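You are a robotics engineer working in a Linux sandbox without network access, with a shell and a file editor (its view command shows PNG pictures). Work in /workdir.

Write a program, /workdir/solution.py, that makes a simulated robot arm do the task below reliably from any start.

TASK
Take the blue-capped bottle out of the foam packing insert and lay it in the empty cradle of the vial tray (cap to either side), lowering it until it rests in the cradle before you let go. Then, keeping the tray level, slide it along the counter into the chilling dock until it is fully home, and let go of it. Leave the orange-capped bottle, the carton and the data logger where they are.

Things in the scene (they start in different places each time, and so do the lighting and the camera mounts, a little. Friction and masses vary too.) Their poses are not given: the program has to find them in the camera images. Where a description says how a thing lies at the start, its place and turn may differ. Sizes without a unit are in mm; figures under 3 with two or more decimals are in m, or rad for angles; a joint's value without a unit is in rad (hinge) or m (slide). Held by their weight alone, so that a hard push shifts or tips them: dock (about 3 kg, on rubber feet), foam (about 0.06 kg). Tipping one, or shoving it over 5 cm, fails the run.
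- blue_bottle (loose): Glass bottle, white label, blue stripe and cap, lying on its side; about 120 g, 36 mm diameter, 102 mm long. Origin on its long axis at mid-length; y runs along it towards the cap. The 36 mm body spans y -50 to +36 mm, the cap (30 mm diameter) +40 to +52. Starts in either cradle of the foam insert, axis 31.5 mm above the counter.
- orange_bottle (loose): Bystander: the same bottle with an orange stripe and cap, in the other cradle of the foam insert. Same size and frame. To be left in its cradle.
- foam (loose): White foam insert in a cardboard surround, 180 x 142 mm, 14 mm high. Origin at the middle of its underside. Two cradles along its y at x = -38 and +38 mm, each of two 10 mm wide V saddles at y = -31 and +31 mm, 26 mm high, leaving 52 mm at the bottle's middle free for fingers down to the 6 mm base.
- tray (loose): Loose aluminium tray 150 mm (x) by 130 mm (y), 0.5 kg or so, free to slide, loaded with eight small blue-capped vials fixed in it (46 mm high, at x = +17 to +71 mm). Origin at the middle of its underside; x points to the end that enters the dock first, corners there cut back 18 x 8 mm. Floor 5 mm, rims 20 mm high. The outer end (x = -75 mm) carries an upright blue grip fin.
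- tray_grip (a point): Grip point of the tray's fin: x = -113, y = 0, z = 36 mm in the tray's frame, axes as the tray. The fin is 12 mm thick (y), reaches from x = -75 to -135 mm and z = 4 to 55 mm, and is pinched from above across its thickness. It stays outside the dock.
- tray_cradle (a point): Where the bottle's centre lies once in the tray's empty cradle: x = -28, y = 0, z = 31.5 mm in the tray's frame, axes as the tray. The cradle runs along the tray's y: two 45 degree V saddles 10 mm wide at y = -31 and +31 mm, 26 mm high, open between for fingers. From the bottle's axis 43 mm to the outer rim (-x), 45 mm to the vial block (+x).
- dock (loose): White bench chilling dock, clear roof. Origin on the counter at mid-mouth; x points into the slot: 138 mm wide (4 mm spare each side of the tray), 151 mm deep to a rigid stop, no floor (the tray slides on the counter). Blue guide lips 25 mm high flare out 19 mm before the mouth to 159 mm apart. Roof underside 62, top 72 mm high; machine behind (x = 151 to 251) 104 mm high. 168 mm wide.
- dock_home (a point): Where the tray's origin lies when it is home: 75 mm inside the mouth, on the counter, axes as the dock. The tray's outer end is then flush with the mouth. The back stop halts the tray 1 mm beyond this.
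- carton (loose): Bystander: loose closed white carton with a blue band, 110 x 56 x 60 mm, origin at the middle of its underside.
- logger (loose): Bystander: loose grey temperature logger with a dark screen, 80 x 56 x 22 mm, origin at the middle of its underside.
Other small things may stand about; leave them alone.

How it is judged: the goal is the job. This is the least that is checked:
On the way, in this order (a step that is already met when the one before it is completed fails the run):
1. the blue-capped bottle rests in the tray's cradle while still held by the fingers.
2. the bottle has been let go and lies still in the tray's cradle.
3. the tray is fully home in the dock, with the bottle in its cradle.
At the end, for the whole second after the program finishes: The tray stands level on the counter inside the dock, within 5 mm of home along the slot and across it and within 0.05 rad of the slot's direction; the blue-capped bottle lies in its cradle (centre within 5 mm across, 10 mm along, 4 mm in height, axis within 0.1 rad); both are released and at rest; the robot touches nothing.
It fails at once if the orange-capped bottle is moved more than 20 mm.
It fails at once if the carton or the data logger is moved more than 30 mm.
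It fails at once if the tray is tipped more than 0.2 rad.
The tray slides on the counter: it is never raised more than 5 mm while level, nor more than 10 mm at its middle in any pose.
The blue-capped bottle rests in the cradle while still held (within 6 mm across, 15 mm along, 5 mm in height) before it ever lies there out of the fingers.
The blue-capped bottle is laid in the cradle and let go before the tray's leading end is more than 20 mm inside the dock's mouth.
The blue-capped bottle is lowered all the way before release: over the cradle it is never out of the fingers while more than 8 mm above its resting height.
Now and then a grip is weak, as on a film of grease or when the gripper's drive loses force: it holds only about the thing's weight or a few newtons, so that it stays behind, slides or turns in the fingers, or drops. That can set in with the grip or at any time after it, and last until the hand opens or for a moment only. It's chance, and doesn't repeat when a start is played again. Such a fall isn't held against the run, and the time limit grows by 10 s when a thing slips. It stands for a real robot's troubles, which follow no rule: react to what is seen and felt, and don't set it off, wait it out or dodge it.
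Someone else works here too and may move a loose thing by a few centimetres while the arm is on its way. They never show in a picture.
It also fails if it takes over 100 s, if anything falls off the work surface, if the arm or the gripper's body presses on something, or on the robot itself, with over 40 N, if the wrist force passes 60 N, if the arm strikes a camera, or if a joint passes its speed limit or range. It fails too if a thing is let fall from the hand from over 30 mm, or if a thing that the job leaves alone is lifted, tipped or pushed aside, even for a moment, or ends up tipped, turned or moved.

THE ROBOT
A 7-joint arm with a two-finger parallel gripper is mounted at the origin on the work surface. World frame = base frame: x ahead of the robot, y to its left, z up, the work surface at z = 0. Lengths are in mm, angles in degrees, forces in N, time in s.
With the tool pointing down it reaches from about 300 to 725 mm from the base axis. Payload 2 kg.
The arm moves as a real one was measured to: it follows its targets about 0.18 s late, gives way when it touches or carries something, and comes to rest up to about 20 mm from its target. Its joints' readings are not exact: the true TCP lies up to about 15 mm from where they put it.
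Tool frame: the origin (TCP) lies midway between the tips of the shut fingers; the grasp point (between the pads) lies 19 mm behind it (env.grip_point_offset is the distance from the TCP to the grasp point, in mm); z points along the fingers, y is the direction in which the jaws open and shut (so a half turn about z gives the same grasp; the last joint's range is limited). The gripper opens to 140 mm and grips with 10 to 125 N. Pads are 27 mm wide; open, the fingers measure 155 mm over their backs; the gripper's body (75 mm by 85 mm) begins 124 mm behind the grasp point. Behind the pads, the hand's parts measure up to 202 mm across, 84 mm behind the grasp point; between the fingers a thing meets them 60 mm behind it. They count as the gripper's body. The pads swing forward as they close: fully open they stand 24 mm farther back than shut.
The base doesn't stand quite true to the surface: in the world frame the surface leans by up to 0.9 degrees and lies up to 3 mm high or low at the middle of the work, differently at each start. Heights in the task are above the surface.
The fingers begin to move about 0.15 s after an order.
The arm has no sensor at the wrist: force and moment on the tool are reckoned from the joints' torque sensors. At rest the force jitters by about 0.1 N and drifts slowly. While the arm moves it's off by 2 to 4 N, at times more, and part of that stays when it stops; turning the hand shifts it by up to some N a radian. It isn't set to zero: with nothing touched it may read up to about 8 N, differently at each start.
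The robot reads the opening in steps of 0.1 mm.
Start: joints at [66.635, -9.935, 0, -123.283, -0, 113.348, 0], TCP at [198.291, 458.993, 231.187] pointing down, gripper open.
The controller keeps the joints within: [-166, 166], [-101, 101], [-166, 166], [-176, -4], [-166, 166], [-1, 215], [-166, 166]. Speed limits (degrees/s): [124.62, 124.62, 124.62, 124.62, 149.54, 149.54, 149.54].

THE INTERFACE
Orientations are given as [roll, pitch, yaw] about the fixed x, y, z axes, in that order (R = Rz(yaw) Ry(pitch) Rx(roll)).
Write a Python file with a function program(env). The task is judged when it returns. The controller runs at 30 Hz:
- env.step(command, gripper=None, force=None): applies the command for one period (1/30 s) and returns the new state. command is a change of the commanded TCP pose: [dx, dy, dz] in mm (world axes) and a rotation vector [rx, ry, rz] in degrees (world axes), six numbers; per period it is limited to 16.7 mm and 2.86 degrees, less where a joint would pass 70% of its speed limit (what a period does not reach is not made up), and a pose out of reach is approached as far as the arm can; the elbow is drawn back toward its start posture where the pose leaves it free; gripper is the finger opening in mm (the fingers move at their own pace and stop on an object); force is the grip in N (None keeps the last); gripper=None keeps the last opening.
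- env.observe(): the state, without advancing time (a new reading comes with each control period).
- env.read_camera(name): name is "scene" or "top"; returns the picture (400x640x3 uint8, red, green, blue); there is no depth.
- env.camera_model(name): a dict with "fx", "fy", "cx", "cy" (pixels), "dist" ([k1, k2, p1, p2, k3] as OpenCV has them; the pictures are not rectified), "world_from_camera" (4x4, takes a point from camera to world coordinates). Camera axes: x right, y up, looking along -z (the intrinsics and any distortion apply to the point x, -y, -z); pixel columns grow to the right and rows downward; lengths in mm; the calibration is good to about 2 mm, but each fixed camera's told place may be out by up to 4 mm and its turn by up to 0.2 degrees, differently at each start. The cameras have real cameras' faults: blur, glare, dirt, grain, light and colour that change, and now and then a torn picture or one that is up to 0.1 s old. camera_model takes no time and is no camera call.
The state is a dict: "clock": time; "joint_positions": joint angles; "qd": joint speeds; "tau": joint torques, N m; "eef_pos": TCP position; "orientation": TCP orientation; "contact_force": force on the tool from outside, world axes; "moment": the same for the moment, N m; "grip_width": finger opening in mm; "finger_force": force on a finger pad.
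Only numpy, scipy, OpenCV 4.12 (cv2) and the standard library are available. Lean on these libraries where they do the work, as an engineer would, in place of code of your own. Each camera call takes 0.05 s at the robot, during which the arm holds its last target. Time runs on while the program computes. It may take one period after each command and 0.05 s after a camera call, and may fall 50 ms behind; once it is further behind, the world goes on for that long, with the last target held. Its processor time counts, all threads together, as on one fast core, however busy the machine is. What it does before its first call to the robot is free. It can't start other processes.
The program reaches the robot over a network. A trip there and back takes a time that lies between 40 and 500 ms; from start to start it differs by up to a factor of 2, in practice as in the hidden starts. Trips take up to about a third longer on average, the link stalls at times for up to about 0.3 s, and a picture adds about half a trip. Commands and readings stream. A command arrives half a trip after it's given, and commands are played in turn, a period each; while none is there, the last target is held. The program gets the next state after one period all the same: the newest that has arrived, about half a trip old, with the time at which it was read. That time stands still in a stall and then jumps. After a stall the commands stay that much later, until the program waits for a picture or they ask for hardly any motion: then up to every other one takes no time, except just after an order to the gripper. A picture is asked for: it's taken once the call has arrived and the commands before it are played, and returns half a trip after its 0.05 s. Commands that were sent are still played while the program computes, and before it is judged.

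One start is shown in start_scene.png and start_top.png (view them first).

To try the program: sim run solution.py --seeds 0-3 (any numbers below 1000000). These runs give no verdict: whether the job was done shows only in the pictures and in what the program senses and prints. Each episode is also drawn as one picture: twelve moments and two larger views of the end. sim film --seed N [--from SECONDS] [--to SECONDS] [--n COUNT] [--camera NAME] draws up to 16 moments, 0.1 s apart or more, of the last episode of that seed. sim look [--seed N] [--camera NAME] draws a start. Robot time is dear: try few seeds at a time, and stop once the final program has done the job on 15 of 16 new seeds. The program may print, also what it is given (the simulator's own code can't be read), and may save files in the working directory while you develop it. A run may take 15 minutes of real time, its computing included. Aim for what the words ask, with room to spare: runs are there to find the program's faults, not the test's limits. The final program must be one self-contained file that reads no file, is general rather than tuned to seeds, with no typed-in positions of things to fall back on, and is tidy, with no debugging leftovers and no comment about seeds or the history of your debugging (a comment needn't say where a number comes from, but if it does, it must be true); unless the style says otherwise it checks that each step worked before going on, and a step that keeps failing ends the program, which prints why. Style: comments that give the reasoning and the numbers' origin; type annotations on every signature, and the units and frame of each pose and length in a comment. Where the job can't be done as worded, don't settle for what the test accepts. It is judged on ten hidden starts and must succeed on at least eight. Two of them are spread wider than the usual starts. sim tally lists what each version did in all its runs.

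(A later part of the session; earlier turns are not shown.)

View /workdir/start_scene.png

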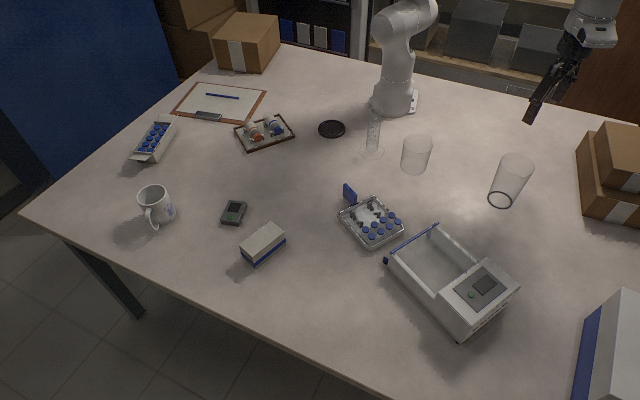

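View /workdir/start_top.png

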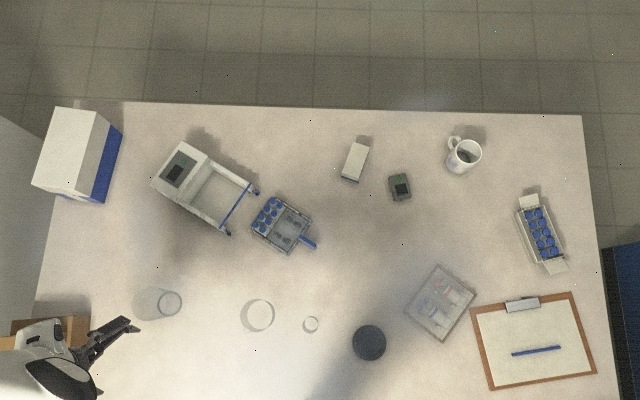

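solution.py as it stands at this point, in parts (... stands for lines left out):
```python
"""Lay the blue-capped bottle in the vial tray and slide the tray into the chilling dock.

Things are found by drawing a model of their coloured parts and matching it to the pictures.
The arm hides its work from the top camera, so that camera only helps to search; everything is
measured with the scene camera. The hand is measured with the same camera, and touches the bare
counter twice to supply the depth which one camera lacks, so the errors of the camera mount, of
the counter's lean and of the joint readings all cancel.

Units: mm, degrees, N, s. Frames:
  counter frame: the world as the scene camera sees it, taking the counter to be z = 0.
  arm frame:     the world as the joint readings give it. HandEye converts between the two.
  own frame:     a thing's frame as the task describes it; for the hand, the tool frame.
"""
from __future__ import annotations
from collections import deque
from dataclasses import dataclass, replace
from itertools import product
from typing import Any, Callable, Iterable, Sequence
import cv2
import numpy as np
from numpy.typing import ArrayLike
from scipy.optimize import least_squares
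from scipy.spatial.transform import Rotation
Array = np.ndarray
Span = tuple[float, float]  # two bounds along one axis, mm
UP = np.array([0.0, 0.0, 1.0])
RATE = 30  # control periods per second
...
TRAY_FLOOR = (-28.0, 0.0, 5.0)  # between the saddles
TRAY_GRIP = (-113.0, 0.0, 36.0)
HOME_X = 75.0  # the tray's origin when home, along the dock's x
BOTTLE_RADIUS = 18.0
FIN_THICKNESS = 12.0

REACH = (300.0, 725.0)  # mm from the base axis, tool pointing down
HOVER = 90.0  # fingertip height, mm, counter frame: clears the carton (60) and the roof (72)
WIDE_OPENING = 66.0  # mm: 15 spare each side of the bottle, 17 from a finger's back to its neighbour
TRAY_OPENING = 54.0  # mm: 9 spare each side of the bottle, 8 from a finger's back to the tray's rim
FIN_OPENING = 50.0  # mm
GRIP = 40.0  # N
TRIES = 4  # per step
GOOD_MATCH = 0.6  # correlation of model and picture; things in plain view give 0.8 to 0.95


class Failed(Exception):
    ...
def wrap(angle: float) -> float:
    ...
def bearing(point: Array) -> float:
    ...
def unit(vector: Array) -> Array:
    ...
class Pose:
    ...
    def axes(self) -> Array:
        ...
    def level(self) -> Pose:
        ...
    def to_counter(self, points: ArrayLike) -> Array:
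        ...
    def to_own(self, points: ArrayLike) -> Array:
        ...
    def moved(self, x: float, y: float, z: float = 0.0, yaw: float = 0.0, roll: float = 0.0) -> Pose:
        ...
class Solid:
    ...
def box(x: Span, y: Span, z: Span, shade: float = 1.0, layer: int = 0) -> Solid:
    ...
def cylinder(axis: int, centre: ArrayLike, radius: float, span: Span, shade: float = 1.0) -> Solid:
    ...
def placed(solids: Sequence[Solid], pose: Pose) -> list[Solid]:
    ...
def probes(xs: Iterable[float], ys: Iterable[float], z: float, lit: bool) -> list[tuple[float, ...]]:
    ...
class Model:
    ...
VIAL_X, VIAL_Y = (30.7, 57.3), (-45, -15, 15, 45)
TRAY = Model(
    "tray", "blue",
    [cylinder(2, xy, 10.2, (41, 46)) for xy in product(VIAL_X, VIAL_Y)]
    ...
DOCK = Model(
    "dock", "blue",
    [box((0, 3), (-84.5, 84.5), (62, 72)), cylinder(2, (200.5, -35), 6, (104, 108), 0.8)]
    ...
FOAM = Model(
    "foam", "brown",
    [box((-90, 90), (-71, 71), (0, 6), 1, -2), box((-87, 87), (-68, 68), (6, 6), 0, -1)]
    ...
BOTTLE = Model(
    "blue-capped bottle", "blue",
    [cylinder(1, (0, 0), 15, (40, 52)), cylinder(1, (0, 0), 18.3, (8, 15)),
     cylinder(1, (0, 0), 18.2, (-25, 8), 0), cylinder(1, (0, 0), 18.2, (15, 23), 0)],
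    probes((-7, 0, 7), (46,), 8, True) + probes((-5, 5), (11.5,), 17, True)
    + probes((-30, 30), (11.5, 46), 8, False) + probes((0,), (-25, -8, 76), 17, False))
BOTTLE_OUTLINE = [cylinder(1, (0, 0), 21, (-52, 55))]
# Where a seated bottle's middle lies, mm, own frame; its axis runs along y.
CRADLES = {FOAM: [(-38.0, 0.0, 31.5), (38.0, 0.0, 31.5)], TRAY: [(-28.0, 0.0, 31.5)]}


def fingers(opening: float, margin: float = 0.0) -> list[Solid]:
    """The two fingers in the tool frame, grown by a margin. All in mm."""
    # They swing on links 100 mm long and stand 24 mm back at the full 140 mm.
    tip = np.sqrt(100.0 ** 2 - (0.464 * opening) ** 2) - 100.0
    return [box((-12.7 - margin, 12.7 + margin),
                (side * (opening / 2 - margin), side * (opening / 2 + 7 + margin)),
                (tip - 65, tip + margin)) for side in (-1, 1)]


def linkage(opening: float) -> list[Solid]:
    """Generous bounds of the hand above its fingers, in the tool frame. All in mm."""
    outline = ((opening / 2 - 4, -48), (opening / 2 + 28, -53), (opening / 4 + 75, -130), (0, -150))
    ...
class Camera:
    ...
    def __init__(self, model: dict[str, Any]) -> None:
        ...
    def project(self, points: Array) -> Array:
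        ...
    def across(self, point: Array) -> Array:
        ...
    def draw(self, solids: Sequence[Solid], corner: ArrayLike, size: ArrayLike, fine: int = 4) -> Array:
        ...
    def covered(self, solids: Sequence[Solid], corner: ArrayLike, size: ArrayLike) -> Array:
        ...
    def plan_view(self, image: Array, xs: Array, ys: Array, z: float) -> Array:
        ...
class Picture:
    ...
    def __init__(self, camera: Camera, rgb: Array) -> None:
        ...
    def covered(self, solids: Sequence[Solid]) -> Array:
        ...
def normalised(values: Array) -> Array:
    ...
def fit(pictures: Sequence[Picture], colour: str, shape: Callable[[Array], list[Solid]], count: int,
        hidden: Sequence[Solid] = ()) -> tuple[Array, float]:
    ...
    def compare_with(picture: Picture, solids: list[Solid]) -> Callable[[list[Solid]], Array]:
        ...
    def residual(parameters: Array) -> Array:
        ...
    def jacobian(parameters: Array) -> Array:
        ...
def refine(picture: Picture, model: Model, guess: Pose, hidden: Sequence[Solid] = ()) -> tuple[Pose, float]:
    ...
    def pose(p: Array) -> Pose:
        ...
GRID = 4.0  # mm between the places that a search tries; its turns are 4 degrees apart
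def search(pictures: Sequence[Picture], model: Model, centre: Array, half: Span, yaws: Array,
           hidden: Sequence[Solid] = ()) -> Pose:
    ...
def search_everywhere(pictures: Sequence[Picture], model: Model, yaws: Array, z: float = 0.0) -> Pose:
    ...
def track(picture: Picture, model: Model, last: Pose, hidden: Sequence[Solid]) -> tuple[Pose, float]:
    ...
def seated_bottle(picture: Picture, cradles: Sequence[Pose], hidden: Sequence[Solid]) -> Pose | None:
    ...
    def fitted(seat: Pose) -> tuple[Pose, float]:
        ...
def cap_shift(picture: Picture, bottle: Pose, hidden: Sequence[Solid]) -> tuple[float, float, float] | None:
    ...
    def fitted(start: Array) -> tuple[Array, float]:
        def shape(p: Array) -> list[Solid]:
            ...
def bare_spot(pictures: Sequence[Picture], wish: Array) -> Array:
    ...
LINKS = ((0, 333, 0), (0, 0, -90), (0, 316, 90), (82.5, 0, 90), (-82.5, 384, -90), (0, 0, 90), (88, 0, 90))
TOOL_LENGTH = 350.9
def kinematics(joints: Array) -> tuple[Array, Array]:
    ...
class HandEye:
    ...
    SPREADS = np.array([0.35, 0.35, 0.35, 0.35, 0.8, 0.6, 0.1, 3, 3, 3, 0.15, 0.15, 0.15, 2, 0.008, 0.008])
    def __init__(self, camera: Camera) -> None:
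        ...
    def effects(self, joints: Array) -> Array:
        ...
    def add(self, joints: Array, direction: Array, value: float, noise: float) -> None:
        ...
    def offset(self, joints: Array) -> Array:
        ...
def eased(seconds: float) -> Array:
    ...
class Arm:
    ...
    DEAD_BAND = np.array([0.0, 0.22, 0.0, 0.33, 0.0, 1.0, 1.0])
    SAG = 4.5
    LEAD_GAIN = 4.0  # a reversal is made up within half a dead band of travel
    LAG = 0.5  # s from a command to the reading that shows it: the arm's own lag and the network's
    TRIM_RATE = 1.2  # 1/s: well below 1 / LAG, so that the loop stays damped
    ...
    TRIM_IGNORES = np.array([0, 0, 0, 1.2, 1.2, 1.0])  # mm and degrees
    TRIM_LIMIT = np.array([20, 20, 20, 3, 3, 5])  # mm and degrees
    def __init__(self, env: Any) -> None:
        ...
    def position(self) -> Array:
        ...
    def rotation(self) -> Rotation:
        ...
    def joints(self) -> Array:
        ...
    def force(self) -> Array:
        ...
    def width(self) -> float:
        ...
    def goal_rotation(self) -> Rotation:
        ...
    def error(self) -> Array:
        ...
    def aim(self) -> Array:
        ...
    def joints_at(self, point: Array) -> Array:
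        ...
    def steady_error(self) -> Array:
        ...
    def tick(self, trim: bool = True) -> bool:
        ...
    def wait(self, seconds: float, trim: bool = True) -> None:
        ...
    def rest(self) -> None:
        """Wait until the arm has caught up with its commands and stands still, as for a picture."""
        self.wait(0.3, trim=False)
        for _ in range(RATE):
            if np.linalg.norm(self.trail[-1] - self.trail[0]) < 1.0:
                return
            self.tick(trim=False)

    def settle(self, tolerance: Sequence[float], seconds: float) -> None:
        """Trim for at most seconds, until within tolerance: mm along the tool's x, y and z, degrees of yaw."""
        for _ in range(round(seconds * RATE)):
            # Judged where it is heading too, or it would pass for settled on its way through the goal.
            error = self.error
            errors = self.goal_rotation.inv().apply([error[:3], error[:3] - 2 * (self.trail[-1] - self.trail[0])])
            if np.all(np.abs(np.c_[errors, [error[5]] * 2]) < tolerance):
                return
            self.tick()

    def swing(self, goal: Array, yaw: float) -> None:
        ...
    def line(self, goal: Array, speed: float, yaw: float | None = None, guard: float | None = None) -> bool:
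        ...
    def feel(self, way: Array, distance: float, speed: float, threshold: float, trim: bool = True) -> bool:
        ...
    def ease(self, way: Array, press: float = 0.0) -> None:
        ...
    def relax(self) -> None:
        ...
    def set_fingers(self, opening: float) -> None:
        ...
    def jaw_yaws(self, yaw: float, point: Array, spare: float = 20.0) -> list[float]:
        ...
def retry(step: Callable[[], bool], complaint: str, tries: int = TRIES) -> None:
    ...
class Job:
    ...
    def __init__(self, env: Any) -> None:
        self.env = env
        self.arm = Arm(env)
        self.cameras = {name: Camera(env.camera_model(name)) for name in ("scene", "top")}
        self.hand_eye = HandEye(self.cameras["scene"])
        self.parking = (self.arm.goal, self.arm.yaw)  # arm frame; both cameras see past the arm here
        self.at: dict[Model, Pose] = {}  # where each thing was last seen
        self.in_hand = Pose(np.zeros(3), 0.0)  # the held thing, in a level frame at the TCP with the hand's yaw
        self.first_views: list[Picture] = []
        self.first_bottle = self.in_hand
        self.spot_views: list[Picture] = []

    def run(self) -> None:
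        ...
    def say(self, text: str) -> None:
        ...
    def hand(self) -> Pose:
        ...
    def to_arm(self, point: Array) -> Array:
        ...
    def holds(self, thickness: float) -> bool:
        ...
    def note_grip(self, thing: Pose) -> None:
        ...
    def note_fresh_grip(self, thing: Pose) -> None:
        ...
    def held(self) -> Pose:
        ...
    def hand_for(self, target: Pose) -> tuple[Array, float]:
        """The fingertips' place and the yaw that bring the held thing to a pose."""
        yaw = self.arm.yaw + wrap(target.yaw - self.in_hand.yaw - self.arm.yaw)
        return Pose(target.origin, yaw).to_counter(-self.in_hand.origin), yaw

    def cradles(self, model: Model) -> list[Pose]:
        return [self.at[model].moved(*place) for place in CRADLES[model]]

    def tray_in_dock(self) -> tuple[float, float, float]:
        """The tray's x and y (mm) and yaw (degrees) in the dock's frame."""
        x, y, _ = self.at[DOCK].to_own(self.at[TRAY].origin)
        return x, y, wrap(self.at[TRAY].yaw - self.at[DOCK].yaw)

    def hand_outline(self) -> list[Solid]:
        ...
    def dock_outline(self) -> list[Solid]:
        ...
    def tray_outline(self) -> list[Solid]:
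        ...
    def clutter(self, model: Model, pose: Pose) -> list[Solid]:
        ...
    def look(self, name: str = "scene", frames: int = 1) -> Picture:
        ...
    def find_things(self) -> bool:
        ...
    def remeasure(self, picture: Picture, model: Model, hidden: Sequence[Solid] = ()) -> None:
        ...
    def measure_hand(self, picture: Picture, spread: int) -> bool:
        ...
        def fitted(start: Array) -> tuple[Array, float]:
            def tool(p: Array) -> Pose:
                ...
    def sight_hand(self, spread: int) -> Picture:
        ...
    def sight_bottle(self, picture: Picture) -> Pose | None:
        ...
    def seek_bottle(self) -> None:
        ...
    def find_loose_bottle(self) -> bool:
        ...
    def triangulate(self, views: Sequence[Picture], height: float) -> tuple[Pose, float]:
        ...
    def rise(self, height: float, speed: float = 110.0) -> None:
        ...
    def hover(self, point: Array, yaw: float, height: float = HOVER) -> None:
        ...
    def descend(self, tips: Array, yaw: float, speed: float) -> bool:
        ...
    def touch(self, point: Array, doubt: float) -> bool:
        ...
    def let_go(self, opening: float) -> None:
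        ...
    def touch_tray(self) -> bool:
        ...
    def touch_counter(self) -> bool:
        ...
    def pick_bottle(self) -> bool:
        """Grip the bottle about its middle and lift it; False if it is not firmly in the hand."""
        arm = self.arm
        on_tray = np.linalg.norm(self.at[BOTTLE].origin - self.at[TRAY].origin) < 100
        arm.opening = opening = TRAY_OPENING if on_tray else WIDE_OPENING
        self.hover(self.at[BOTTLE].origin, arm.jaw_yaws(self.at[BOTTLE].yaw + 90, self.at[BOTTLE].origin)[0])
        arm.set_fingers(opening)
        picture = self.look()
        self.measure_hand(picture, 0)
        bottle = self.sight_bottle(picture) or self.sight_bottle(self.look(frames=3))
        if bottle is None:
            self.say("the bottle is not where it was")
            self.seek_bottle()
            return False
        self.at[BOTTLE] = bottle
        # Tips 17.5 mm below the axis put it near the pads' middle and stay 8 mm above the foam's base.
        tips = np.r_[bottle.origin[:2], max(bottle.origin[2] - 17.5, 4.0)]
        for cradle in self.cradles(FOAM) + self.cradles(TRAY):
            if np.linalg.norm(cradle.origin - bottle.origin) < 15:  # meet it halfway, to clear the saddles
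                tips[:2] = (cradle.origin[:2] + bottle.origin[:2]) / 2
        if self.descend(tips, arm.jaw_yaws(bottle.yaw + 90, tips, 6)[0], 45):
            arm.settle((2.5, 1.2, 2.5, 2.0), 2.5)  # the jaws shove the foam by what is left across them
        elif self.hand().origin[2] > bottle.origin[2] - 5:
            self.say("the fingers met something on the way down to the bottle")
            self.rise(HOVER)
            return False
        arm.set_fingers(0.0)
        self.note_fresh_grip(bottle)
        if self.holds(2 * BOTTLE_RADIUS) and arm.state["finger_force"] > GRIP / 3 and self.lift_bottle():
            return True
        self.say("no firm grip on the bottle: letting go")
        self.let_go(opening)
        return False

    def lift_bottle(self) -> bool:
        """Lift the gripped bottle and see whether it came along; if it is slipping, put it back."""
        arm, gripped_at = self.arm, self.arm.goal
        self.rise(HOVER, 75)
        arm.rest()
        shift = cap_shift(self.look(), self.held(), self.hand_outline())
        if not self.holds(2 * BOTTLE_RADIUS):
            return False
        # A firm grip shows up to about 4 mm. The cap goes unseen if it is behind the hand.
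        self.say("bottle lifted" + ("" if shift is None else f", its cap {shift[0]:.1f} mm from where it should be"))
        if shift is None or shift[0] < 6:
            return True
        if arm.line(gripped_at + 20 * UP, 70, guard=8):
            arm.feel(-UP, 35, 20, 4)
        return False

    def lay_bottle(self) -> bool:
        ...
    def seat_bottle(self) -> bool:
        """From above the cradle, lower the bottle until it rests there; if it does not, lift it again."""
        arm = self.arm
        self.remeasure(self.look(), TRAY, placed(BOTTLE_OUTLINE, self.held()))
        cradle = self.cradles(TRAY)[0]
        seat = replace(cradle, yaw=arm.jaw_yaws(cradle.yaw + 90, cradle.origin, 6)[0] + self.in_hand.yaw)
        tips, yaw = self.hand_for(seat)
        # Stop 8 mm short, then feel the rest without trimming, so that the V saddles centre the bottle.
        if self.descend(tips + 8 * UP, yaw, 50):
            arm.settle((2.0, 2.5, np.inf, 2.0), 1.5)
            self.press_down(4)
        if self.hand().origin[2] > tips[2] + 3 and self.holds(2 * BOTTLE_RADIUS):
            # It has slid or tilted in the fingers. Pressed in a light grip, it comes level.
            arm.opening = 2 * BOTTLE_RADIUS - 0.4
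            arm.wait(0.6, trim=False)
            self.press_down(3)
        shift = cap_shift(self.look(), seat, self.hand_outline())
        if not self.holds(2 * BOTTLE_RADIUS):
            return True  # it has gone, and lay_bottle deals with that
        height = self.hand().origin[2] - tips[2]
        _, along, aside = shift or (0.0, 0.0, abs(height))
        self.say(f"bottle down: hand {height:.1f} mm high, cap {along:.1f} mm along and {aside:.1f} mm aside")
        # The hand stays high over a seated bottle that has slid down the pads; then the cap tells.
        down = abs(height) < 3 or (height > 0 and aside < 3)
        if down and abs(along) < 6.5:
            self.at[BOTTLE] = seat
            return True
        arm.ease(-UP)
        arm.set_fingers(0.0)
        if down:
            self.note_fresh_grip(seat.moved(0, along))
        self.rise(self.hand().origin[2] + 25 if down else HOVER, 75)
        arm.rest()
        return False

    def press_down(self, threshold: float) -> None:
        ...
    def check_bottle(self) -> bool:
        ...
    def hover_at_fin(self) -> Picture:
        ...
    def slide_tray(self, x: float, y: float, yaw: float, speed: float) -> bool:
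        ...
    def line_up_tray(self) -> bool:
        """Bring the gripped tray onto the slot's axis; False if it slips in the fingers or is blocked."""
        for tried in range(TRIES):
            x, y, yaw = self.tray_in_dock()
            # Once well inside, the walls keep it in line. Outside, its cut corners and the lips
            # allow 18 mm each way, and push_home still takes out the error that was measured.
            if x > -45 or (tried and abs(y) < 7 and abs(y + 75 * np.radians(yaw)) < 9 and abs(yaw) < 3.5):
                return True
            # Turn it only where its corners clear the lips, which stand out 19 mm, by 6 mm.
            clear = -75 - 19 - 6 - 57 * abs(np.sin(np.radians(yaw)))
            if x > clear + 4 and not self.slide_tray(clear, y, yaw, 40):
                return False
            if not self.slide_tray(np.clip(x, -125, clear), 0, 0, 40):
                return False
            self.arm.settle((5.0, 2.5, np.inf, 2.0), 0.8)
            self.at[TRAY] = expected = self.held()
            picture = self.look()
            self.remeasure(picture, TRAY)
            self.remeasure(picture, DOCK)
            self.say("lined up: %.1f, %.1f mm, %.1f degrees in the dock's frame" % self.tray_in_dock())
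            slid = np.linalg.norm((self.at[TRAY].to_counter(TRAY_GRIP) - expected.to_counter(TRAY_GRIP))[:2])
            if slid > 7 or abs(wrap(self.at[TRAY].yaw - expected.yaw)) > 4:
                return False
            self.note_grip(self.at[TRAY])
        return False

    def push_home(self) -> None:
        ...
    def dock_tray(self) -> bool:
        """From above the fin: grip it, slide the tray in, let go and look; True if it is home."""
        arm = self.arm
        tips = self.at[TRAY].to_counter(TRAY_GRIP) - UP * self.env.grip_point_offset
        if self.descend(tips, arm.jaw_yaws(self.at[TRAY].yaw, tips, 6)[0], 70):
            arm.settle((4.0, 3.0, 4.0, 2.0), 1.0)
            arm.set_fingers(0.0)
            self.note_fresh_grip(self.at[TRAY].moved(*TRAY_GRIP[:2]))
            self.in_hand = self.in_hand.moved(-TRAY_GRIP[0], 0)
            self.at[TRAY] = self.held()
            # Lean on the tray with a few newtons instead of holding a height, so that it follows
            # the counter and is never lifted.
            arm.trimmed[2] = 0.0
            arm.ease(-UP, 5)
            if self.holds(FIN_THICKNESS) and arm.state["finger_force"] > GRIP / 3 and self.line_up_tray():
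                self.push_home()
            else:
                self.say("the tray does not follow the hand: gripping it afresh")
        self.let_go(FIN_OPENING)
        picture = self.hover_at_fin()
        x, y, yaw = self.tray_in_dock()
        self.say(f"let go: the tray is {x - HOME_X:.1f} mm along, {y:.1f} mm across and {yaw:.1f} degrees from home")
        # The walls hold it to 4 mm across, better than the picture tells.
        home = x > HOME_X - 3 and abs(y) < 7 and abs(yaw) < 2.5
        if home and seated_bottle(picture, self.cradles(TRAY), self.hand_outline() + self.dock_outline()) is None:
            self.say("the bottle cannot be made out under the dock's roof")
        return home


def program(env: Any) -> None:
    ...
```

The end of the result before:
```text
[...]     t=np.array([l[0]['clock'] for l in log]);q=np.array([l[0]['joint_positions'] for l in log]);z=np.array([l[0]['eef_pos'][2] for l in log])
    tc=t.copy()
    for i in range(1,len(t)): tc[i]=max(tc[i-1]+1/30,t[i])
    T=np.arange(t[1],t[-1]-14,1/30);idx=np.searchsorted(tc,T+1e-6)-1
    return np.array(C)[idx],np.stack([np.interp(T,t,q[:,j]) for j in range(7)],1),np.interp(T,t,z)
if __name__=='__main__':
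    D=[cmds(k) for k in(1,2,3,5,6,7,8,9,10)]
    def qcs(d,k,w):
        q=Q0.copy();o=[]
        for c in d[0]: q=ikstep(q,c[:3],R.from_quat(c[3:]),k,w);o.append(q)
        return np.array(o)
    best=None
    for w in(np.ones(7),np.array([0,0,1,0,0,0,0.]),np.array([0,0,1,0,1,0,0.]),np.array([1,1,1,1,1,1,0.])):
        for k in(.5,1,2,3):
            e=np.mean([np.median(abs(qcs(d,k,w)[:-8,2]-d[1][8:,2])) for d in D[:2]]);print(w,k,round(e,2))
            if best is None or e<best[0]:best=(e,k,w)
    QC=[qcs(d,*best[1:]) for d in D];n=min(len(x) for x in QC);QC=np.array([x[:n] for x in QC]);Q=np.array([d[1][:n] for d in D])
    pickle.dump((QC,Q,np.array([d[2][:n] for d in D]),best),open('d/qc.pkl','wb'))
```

```bash
cd /workdir && export OMP_NUM_THREADS=1; python3 - <<'E'
import pickle,numpy as np,solution as S,cv2
log,pics,ms,mt=pickle.load(open('d/run12.pkl','rb'))
at=pics[-1][3]; print(at)
T=S.Pose(*at['tray']);B=S.Pose(*at['blue-capped bottle'])
print(T.to_own(B.origin),B.yaw-T.yaw)
ims=[p for p in pics if p[0]=='top']
print(len(ims),[round(p[2]['clock'],1) for p in ims])
cv2.imwrite('z.png',cv2.resize(ims[-1][1][:,:,::-1],None,fx=2,fy=2,interpolation=cv2.INTER_CUBIC))
E
sim --help 2>&1 | head -30
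```

View /workdir/z.png

```text
{'tray': (array([551.52864469,  98.55553642,   0.        ]), np.float64(47.39396149189592)), 'dock': (array([612.82889094, 215.67766417,   0.        ]), np.float64(59.7581702332773)), 'foam': (array([ 458.33551159, -286.42431607,    0.        ]), np.float64(169.0701533710273)), 'blue-capped bottle': (array([504.40057854, -26.22935593,  18.        ]), np.float64(272.96936191724683))}
[-123.74840489  -49.78610515   18.        ] 225.5754004253509
2 [1.4, 33.1]
usage: sim [-h] {run,look,film,tally} ...

positional arguments:
  {run,look,film,tally}

options:
  -h, --help            show this help message and exit
```

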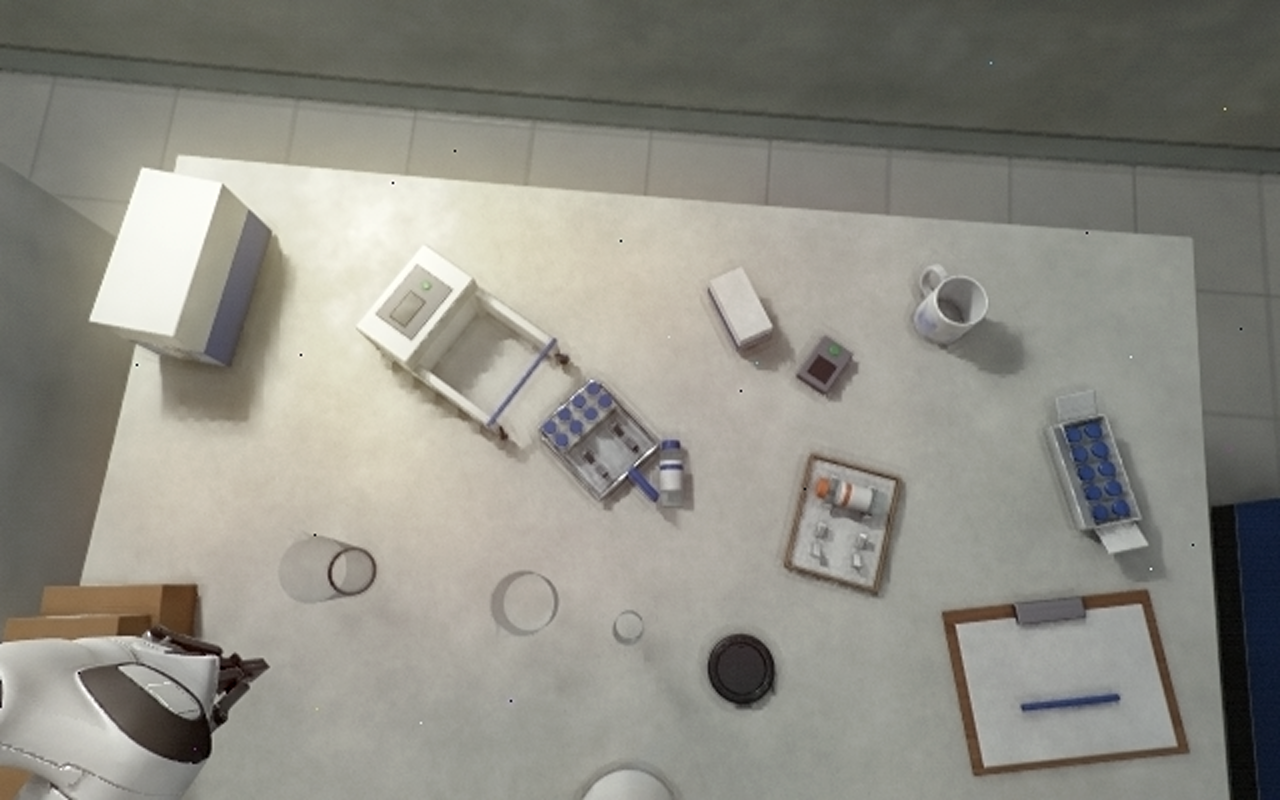

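```bash
cd /workdir && cp solution.py v3.py && cat > p7.py <<'E'
s=open('solution.py').read()
def R(a,b):
    global s
    assert s.count(a)==1,(s.count(a),a)
    s=s.replace(a,b)
R('''measured with the scene camera. The hand is measured with the same camera, and touches the bare
counter twice to supply the depth which one camera lacks, so the errors of the camera mount, of
the counter's lean and of the joint readings all cancel.''','''measured with the scene camera. The hand is measured with the same camera, and two light touches,
on the tray's floor and on the counter beside the foam, supply the depth which one camera lacks.
So the errors of the camera mount, of the counter's lean and of the joint readings largely cancel.''')
s=s.replace('TRAY_OPENING','NARROW_OPENING')
R('''TRAY: [(-28.0, 0.0, 31.5)]}
''','''TRAY: [(-28.0, 0.0, 31.5)]}
# What a finger can land on beside a dropped bottle: spans in x and y, and height; mm, own frame.
OBSTACLES = {
    TRAY: [((-135, -75), (-6, 6), 55), ((-75, -71), (-65, 65), 20), ((17, 75), (-65, 65), 46),
           ((-75, 75), (-65, -62), 20), ((-75, 75), (62, 65), 20),
           ((-46, -10), (-36, -26), 26), ((-46, -10), (26, 36), 26)],
    FOAM: [((-90, 90), (-71, 71), 14), ((-56, -20), (-52, 52), 50), ((20, 56), (-52, 52), 50)],
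    DOCK: [((-19, 251), (-84, 84), 72)]}
''')
R('''    def settle(self, tolerance: Sequence[float], seconds: float) -> None:
        """Trim for at most seconds, until within tolerance: mm along the tool's x, y and z, degrees of yaw."""
        for _ in range(round(seconds * RATE)):
''','''    def settle(self, tolerance: Sequence[float], seconds: float, hold: float = 0.0) -> None:
        """Trim for at most seconds, until within tolerance for hold seconds on end.

        The tolerance is in mm along the tool's x, y and z, and in degrees of yaw.
        """
        within = 0
        for _ in range(round(seconds * RATE)):
''')
R('''            if np.all(np.abs(np.c_[errors, [error[5]] * 2]) < tolerance):
                return
''','''            within = within + 1 if np.all(np.abs(np.c_[errors, [error[5]] * 2]) < tolerance) else 0
            if within > hold * RATE:
                return
''')
R('''        self.first_views: list[Picture] = []
        self.first_bottle = self.in_hand
        self.spot_views: list[Picture] = []
''','''        self.first_views: list[Picture] = []  # against these a dropped bottle shows as new
        self.first_bottle = Pose(np.zeros(3), 0.0)  # where the bottle lies in them
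        self.spot_views: list[Picture] = []  # for choosing where to touch the counter
        self.barred: list[Array] = []  # fingertip places at the bottle that could not be reached
''')
R('''    def tray_in_dock(self)''','''    def cradle_under(self, bottle: Pose, *models: Model) -> Pose | None:
        """The cradle of one of the things in which the bottle lies, give or take 15 mm."""
        return next((cradle for model in models for cradle in self.cradles(model)
                     if np.linalg.norm(cradle.origin - bottle.origin) < 15), None)

    def tray_in_dock(self)''')
R('''        on_tray = np.linalg.norm(self.at[BOTTLE].origin - self.at[TRAY].origin) < 100
        arm.opening = opening = NARROW_OPENING if on_tray else WIDE_OPENING
''','''        arm.opening = opening = WIDE_OPENING if self.cradle_under(self.at[BOTTLE], FOAM) else NARROW_OPENING
''')
a=s.index("        # Tips 17.5 mm below the axis");b=s.index("        arm.set_fingers(0.0)\n        self.note_fresh_grip(bottle)")
s=s[:a]+'''        if not self.straddle(bottle):
            self.say("the fingers met something on the way down to the bottle")
            self.rise(HOVER)
            return False
'''+s[b:]
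R('''    def lift_bottle(self)''','''    def straddle(self, bottle: Pose) -> bool:
        """From above the bottle, bring the open fingers down on both sides of it; False if they are blocked."""
        arm = self.arm
        # Tips 17.5 mm below the axis put it near the pads' middle and stay 8 mm above the foam's base.
        middle = Pose(np.r_[bottle.origin[:2], max(bottle.origin[2] - 17.5, 4.0)], bottle.yaw)
        cradle = self.cradle_under(bottle, FOAM, TRAY)
        if cradle:  # keep halfway to the cradle's middle, to clear the saddles
            aside, along = 0.0, middle.to_own(cradle.origin)[1] / 2
        else:  # more than 8 mm along, and the fingers would not fit between the tray's saddles
            aside, along = min(product(range(-6, 7, 2), range(-8, 9, 4)), key=lambda xy: self.crowding(middle, *xy))
        tips = middle.to_counter([aside, along, 0])
        down = self.descend(tips, arm.jaw_yaws(bottle.yaw + 90, tips, 6)[0], 45)
        if not down:
            self.barred.append(tips)
            if aside and self.hand().origin[2] < bottle.origin[2] + 9:
                # A finger stands on a low edge beside the bottle: rake the bottle away from it.
                arm.line(arm.goal + 5 * UP, 25)
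                tips = middle.to_counter([aside + 16 * np.sign(aside), along, 0])
                arm.line(np.r_[self.to_arm(tips)[:2], arm.goal[2]], 15)
                down = self.descend(tips, arm.yaw, 25)
        if down:
            # The jaws shove the foam by what error is left across them, and the wrist goes on
            # creeping for half a second or more after a descent.
            arm.settle((3.0, 1.5, 3.0, 2.0), 3.0, hold=0.6)
        return self.hand().origin[2] < bottle.origin[2] - 5

    def crowding(self, middle: Pose, aside: float, along: float) -> float:
        """How tight it is for the fingertips, shifted by mm from the middle of a loose bottle."""
        half = NARROW_OPENING / 2
        corners = middle.to_counter([(aside + side * (half + depth), along + y, 0)
                                     for side, depth, y in product((-1, 1), (0, 8), (-13.5, 0, 13.5))])
        gaps = [half - BOTTLE_RADIUS - abs(aside)]
        gaps += [np.linalg.norm(middle.to_counter([aside, along, 0]) - tips) for tips in self.barred]
        for model, boxes in OBSTACLES.items():
            own = self.at[model].to_own(corners)
            gaps += [np.maximum([x[0], y[0], -np.inf] - own, own - [x[1], y[1], height]).max(1).min()
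                     for x, y, height in boxes]
        # The hand is placed to about 3 mm. Other things being equal, grip the middle.
        return np.exp(-np.array(gaps) / 3).sum() + 0.004 * abs(along)

    def lift_bottle(self)''')
R('''            self.say("lined up: %.1f, %.1f mm, %.1f degrees in the dock's frame" % self.tray_in_dock())
''','''            self.say("lined up: {:.1f}, {:.1f} mm, {:.1f} degrees in the dock's frame".format(*self.tray_in_dock()))
''')
R("arm.settle((4.0, 3.0, 4.0, 2.0), 1.0)","arm.settle((4.0, 3.0, 4.0, 2.0), 1.5, hold=0.3)")
open('solution.py','w').write(s)
E
python3 p7.py && OMP_NUM_THREADS=1 python3 - <<'E'
import pickle,numpy as np,solution as S,time
from itertools import product
log,pics,ms,mt=pickle.load(open('d/run12.pkl','rb'))
at=pics[-1][3]
j=S.Job.__new__(S.Job); j.at={m:S.Pose(*at[m.name]) for m in (S.TRAY,S.DOCK,S.FOAM,S.BOTTLE)}; j.barred=[]
B=j.at[S.BOTTLE]; m=S.Pose(np.r_[B.origin[:2],4],B.yaw)
t=time.time()
np.set_printoptions(precision=2,suppress=True,linewidth=200)
print(np.array([[j.crowding(m,a,l) for a in range(-6,7,2)] for l in range(-8,9,4)]),time.time()-t)
E
cat solution.py tail.py > dev.py; sim run dev.py --seeds 20-23
```

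```text
[[1.6  0.97 0.59 0.37 0.31 0.33 0.47]
 [0.87 0.51 0.3  0.18 0.19 0.25 0.41]
 [0.58 0.32 0.18 0.1  0.13 0.21 0.38]
 [0.54 0.3  0.17 0.1  0.14 0.22 0.39]
 [0.64 0.37 0.22 0.14 0.17 0.25 0.42]] 0.009854793548583984
seed 20: ran (55.39 s, 2.14 s of it while the program computed)
  peaks (forces smoothed over 0.04 s; joint_speed as a share of its limit): {'wrist_N': 10.38, 'joint_speed': 0.63}
  printed:
      1.2 s  tray at [543. 122.] mm, 72.2 degrees, match 0.78
      1.2 s  dock at [589. 245.] mm, 58.0 degrees, match 0.93
      1.2 s  foam at [ 542. -250.] mm, 6.3 degrees, match 0.95
      5.9      hand True [537.  93. 123.] [-3.   4.8  0.8]
               track tray [-0. -0.] -0.0 0.8
      7.6      descend True wander [1.8 1. ]
     12.8      descend True wander [0.5 4. ]
     13.9      hand True [581. -78.  17.] [ 2.8 -0.4  0.4]
     15.8 s  the fingertips are [-4.2  3.7 -4.6] mm from their reading
     17.9      hand True [ 575. -254.   89.] [ 0.5 -0.8  0. ]
               track foam [-0.1 -0.1] 0.0 0.95
     20.7      descend True wander [0.5 2.6]
     24.0      gripped err [ 0.4 -0.4 -0.8] [-0.5  0.  -0. ] 34.0 41
     25.9 s  bottle lifted, its cap 1.0 mm from where it should be
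               track tray [0.6 0. ] -0.2 0.81
     32.7      descend True wander [1.5 0.6]
     34.6 s  bottle down: hand 1.5 mm high, cap 1.8 mm along and 1.8 mm aside
     38.4      hand True [510.  17.  91.] [ 0.  -0.1 -0. ]
               track tray [-0.7 -0.1] -0.0 0.81
               track dock [ 0.3 -0.3] 0.0 0.94
     38.4 s  the bottle lies [ 0.  -0.1  0. ] mm from the cradle's middle
     40.0      descend True wander [2.1 5.1]
     41.9      gripped err [ 0.3 -1.1 -0.2] [-0.2  0.  -0.6] 10.8 39
               track tray [ 0.4 -2.5] -1.6 0.93
               track dock [0.3 0.4] -0.1 0.91
     44.7 s  lined up: -125.4, -12.4 mm, -2.0 degrees in the dock's frame
               track tray [0.2 0.9] 0.4 0.93
               track dock [0. 0.] 0.0 0.91
     45.8 s  lined up: -124.0, -1.8 mm, 0.1 degrees in the dock's frame
     53.5      hand True [568. 211.  91.] [-0.  -0.4  0. ]
               track tray [-2.   1.6] -0.6 0.9
               track dock [-0.1  0.5] -0.0 0.91
     53.5 s  let go: the tray is -1.7 mm along, -0.0 mm across and -1.4 degrees from home
    DONE
    saved 16
seed 21: ran (58.23 s, 2.02 s of it while the program computed)
  peaks (forces smoothed over 0.04 s; joint_speed as a share of its limit): {'wrist_N': 10.53, 'joint_speed': 0.64}
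  printed:
      1.5 s  tray at [517.  60.] mm, 34.9 degrees, match 0.94
      1.5 s  dock at [622. 133.] mm, 48.1 degrees, match 0.92
      1.5 s  foam at [ 531. -265.] mm, 1.7 degrees, match 0.98
      6.5      hand True [491.  40. 129.] [-4.3  7.7  0.7]
               track tray [0. 0.] -0.0 0.93
      9.0      descend True wander [1.5 1.3]
     14.5      descend True wander [0.5 3.6]
     15.5      hand True [571. -99.  14.] [ 3.  -1.4  0.6]
     17.6 s  the fingertips are [-6.8  6.1 -5.6] mm from their reading
     19.8      hand True [ 563. -267.   89.] [ 0.7  0.5 -0. ]
               track foam [0. 0.] 0.0 0.97
     23.0      descend True wander [0.9 3.7]
     26.2      gripped err [-0.4 -0.1 -0.2] [-0.2 -0.1 -0.4] 34.0 40
     28.2 s  bottle lifted, its cap 0.4 mm from where it should be
               track tray [ 2.5 -0.5] 0.1 0.97
     35.5      descend True wander [0.9 1.2]
     37.4 s  bottle down: hand 0.4 mm high, cap 2.6 mm along and 0.9 mm aside
     41.3      hand True [429.   0.  92.] [-0.   0.1  0. ]
               track tray [ 0.2 -0.4] 0.5 0.92
               track dock [-0.  0.] 0.0 0.91
     41.3 s  the bottle lies [ 0.  -1.1  0. ] mm from the cradle's middle
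     42.8      descend True wander [4.5 3.2]
     45.1      gripped err [ 0.3  0.3 -1.1] [-0.1 -0.4 -0.6] 10.9 39
               track tray [ 0.7 -5.5] -1.3 0.96
               track dock [-0.2  0.1] -0.1 0.9
     48.0 s  lined up: -119.5, -1.5 mm, -0.5 degrees in the dock's frame
     56.6      hand True [597. 104.  92.] [-0.2  0.2  0.1]
               track tray [ 0.4 -0.8] 0.1 0.9
               track dock [0.7 0.1] 0.4 0.89
     56.6 s  let go: the tray is -0.3 mm along, -3.0 mm across and -0.9 degrees from home
    DONE
    saved 17
seed 22: ran (53.38 s, 2.47 s of it while the program computed)
  peaks (forces smoothed over 0.04 s; joint_speed as a share of its limit): {'wrist_N': 9.41, 'joint_speed': 0.64}
  printed:
      1.3 s  tray at [500. 168.] mm, 70.8 degrees, match 0.94
      1.3 s  dock at [586. 265.] mm, 61.0 degrees, match 0.94
      1.3 s  foam at [ 510. -196.] mm, 5.4 degrees, match 0.98
      6.6      hand True [493. 137. 125.] [-6.1  9.   2.9]
               track tray [0. 0.] 0.0 0.96
      8.6      descend True wander [1.8 2.5]
     13.7      descend True wander [1.5 1.2]
     14.4      hand True [536. -28.  15.] [ 2.4 -0.2  0.4]
     16.5 s  the fingertips are [-6.6  9.1 -1.7] mm from their reading
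     18.6      hand True [ 475. -200.   90.] [-0.3  0.3 -0.1]
               track foam [-0.  0.] -0.0 0.98
     20.9      descend True wander [2.8 4.1]
     23.9      gripped err [ 0.3 -1.9 -0.3] [-0.1 -0.2 -0.5] 34.0 40
     25.9 s  bottle lifted, its cap 0.5 mm from where it should be
               track tray [ 0.6 -0.1] 0.0 0.95
     31.0      descend True wander [4.4 2.2]
     33.4 s  bottle down: hand 0.4 mm high, cap 2.5 mm along and 0.2 mm aside
     37.1      hand True [462.  64.  91.] [0. 0. 0.]
               track tray [-0.2 -0.5] -0.3 0.96
               track dock [0.  0.2] -0.0 0.94
     37.1 s  the bottle lies [-0.  -1.2  0. ] mm from the cradle's middle
     38.7      descend True wander [3.5 4.3]
     40.9      gripped err [-0.4  0.4 -1.2] [ 0.3 -0.1 -0.7] 10.8 39
               track tray [ 1.1 -5.5] -1.2 0.97
               track dock [0. 0.] 0.0 0.93
     42.9 s  lined up: -124.5, -2.6 mm, -1.0 degrees in the dock's frame
     51.7      hand True [568. 230.  92.] [ 0.5 -0.3 -0.1]
               track tray [-0.6 -1.1] -0.6 0.86
               track dock [ 0.  -0.1] 0.1 0.91
     51.7 s  let go: the tray is -0.4 mm along, -2.9 mm across and -1.4 degrees from home
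    DONE
    saved 15
seed 23: ran (55.39 s, 2.29 s of it while the program computed)
  peaks (forces smoothed over 0.04 s; joint_speed as a share of its limit): {'wrist_N': 10.85, 'joint_speed': 0.64}
  printed:
      1.1 s  tray at [491. 176.] mm, 39.1 degrees, match 0.96
      1.1 s  dock at [587. 254.] mm, 48.8 degrees, match 0.95
      1.1 s  foam at [ 597. -293.] mm, 165.9 degrees, match 0.98
      5.5      hand True [467. 153. 128.] [-5.1  9.1  2.8]
               track tray [0. 0.] 0.0 0.96
      8.3      descend True wander [2.4 1.4]
     14.2      descend True wander [1.2 7.1]
     15.3      hand True [544. -95.  17.] [2.3 0.2 0.3]
     17.0 s  the fingertips are [-8.2  9.9 -6.2] mm from their reading
     19.2      hand True [ 627. -305.   88.] [-0.5 -0.3  0.1]
               track foam [0. 0.] 0.0 0.98
     22.4      descend True wander [0.7 4.1]
     25.6      gripped err [-0.1  0.   0.4] [-0.4 -0.1 -0.6] 34.0 40
     27.3 s  bottle lifted, its cap 0.4 mm from where it should be
               track tray [ 0.4 -0.1] 0.1 0.98
     32.9      descend True wander [2.4 4.3]
     34.8 s  bottle down: hand 1.5 mm high, cap 4.9 mm along and 0.1 mm aside
     38.7      hand True [405. 108.  92.] [ 0.   0.1 -0. ]
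               track tray [-0.1 -0. ] -0.0 0.96
               track dock [0. 0.] 0.0 0.95
     38.7 s  the bottle lies [-0. -4.  0.] mm from the cradle's middle
     40.3      descend True wander [4.6 1.3]
     42.7      gripped err [-0.5  0.3 -1.8] [ 0.1 -0.5 -0.6] 10.9 39
               track tray [ 1.4 -8.7] -1.2 0.98
               track dock [-0.   0.1] -0.1 0.95
     45.3 s  lined up: -122.1, -2.3 mm, -0.4 degrees in the dock's frame
     53.7      hand True [564. 227.  94.] [ 0.4 -0.2 -0.1]
               track tray [-0.2 -0.9] -0.1 0.91
               track dock [ 0.3 -0.1] 0.2 0.95
     53.7 s  let go: the tray is -1.1 mm along, -2.7 mm across and -1.2 degrees from home
    DONE
    saved 14
seed 20 drawn, picture: /workdir/pics/film_31_20.png
seed 21 drawn, picture: /workdir/pics/film_31_21.png
seed 22 drawn, picture: /workdir/pics/film_31_22.png
seed 23 drawn, picture: /workdir/pics/film_31_23.png
4 run
```

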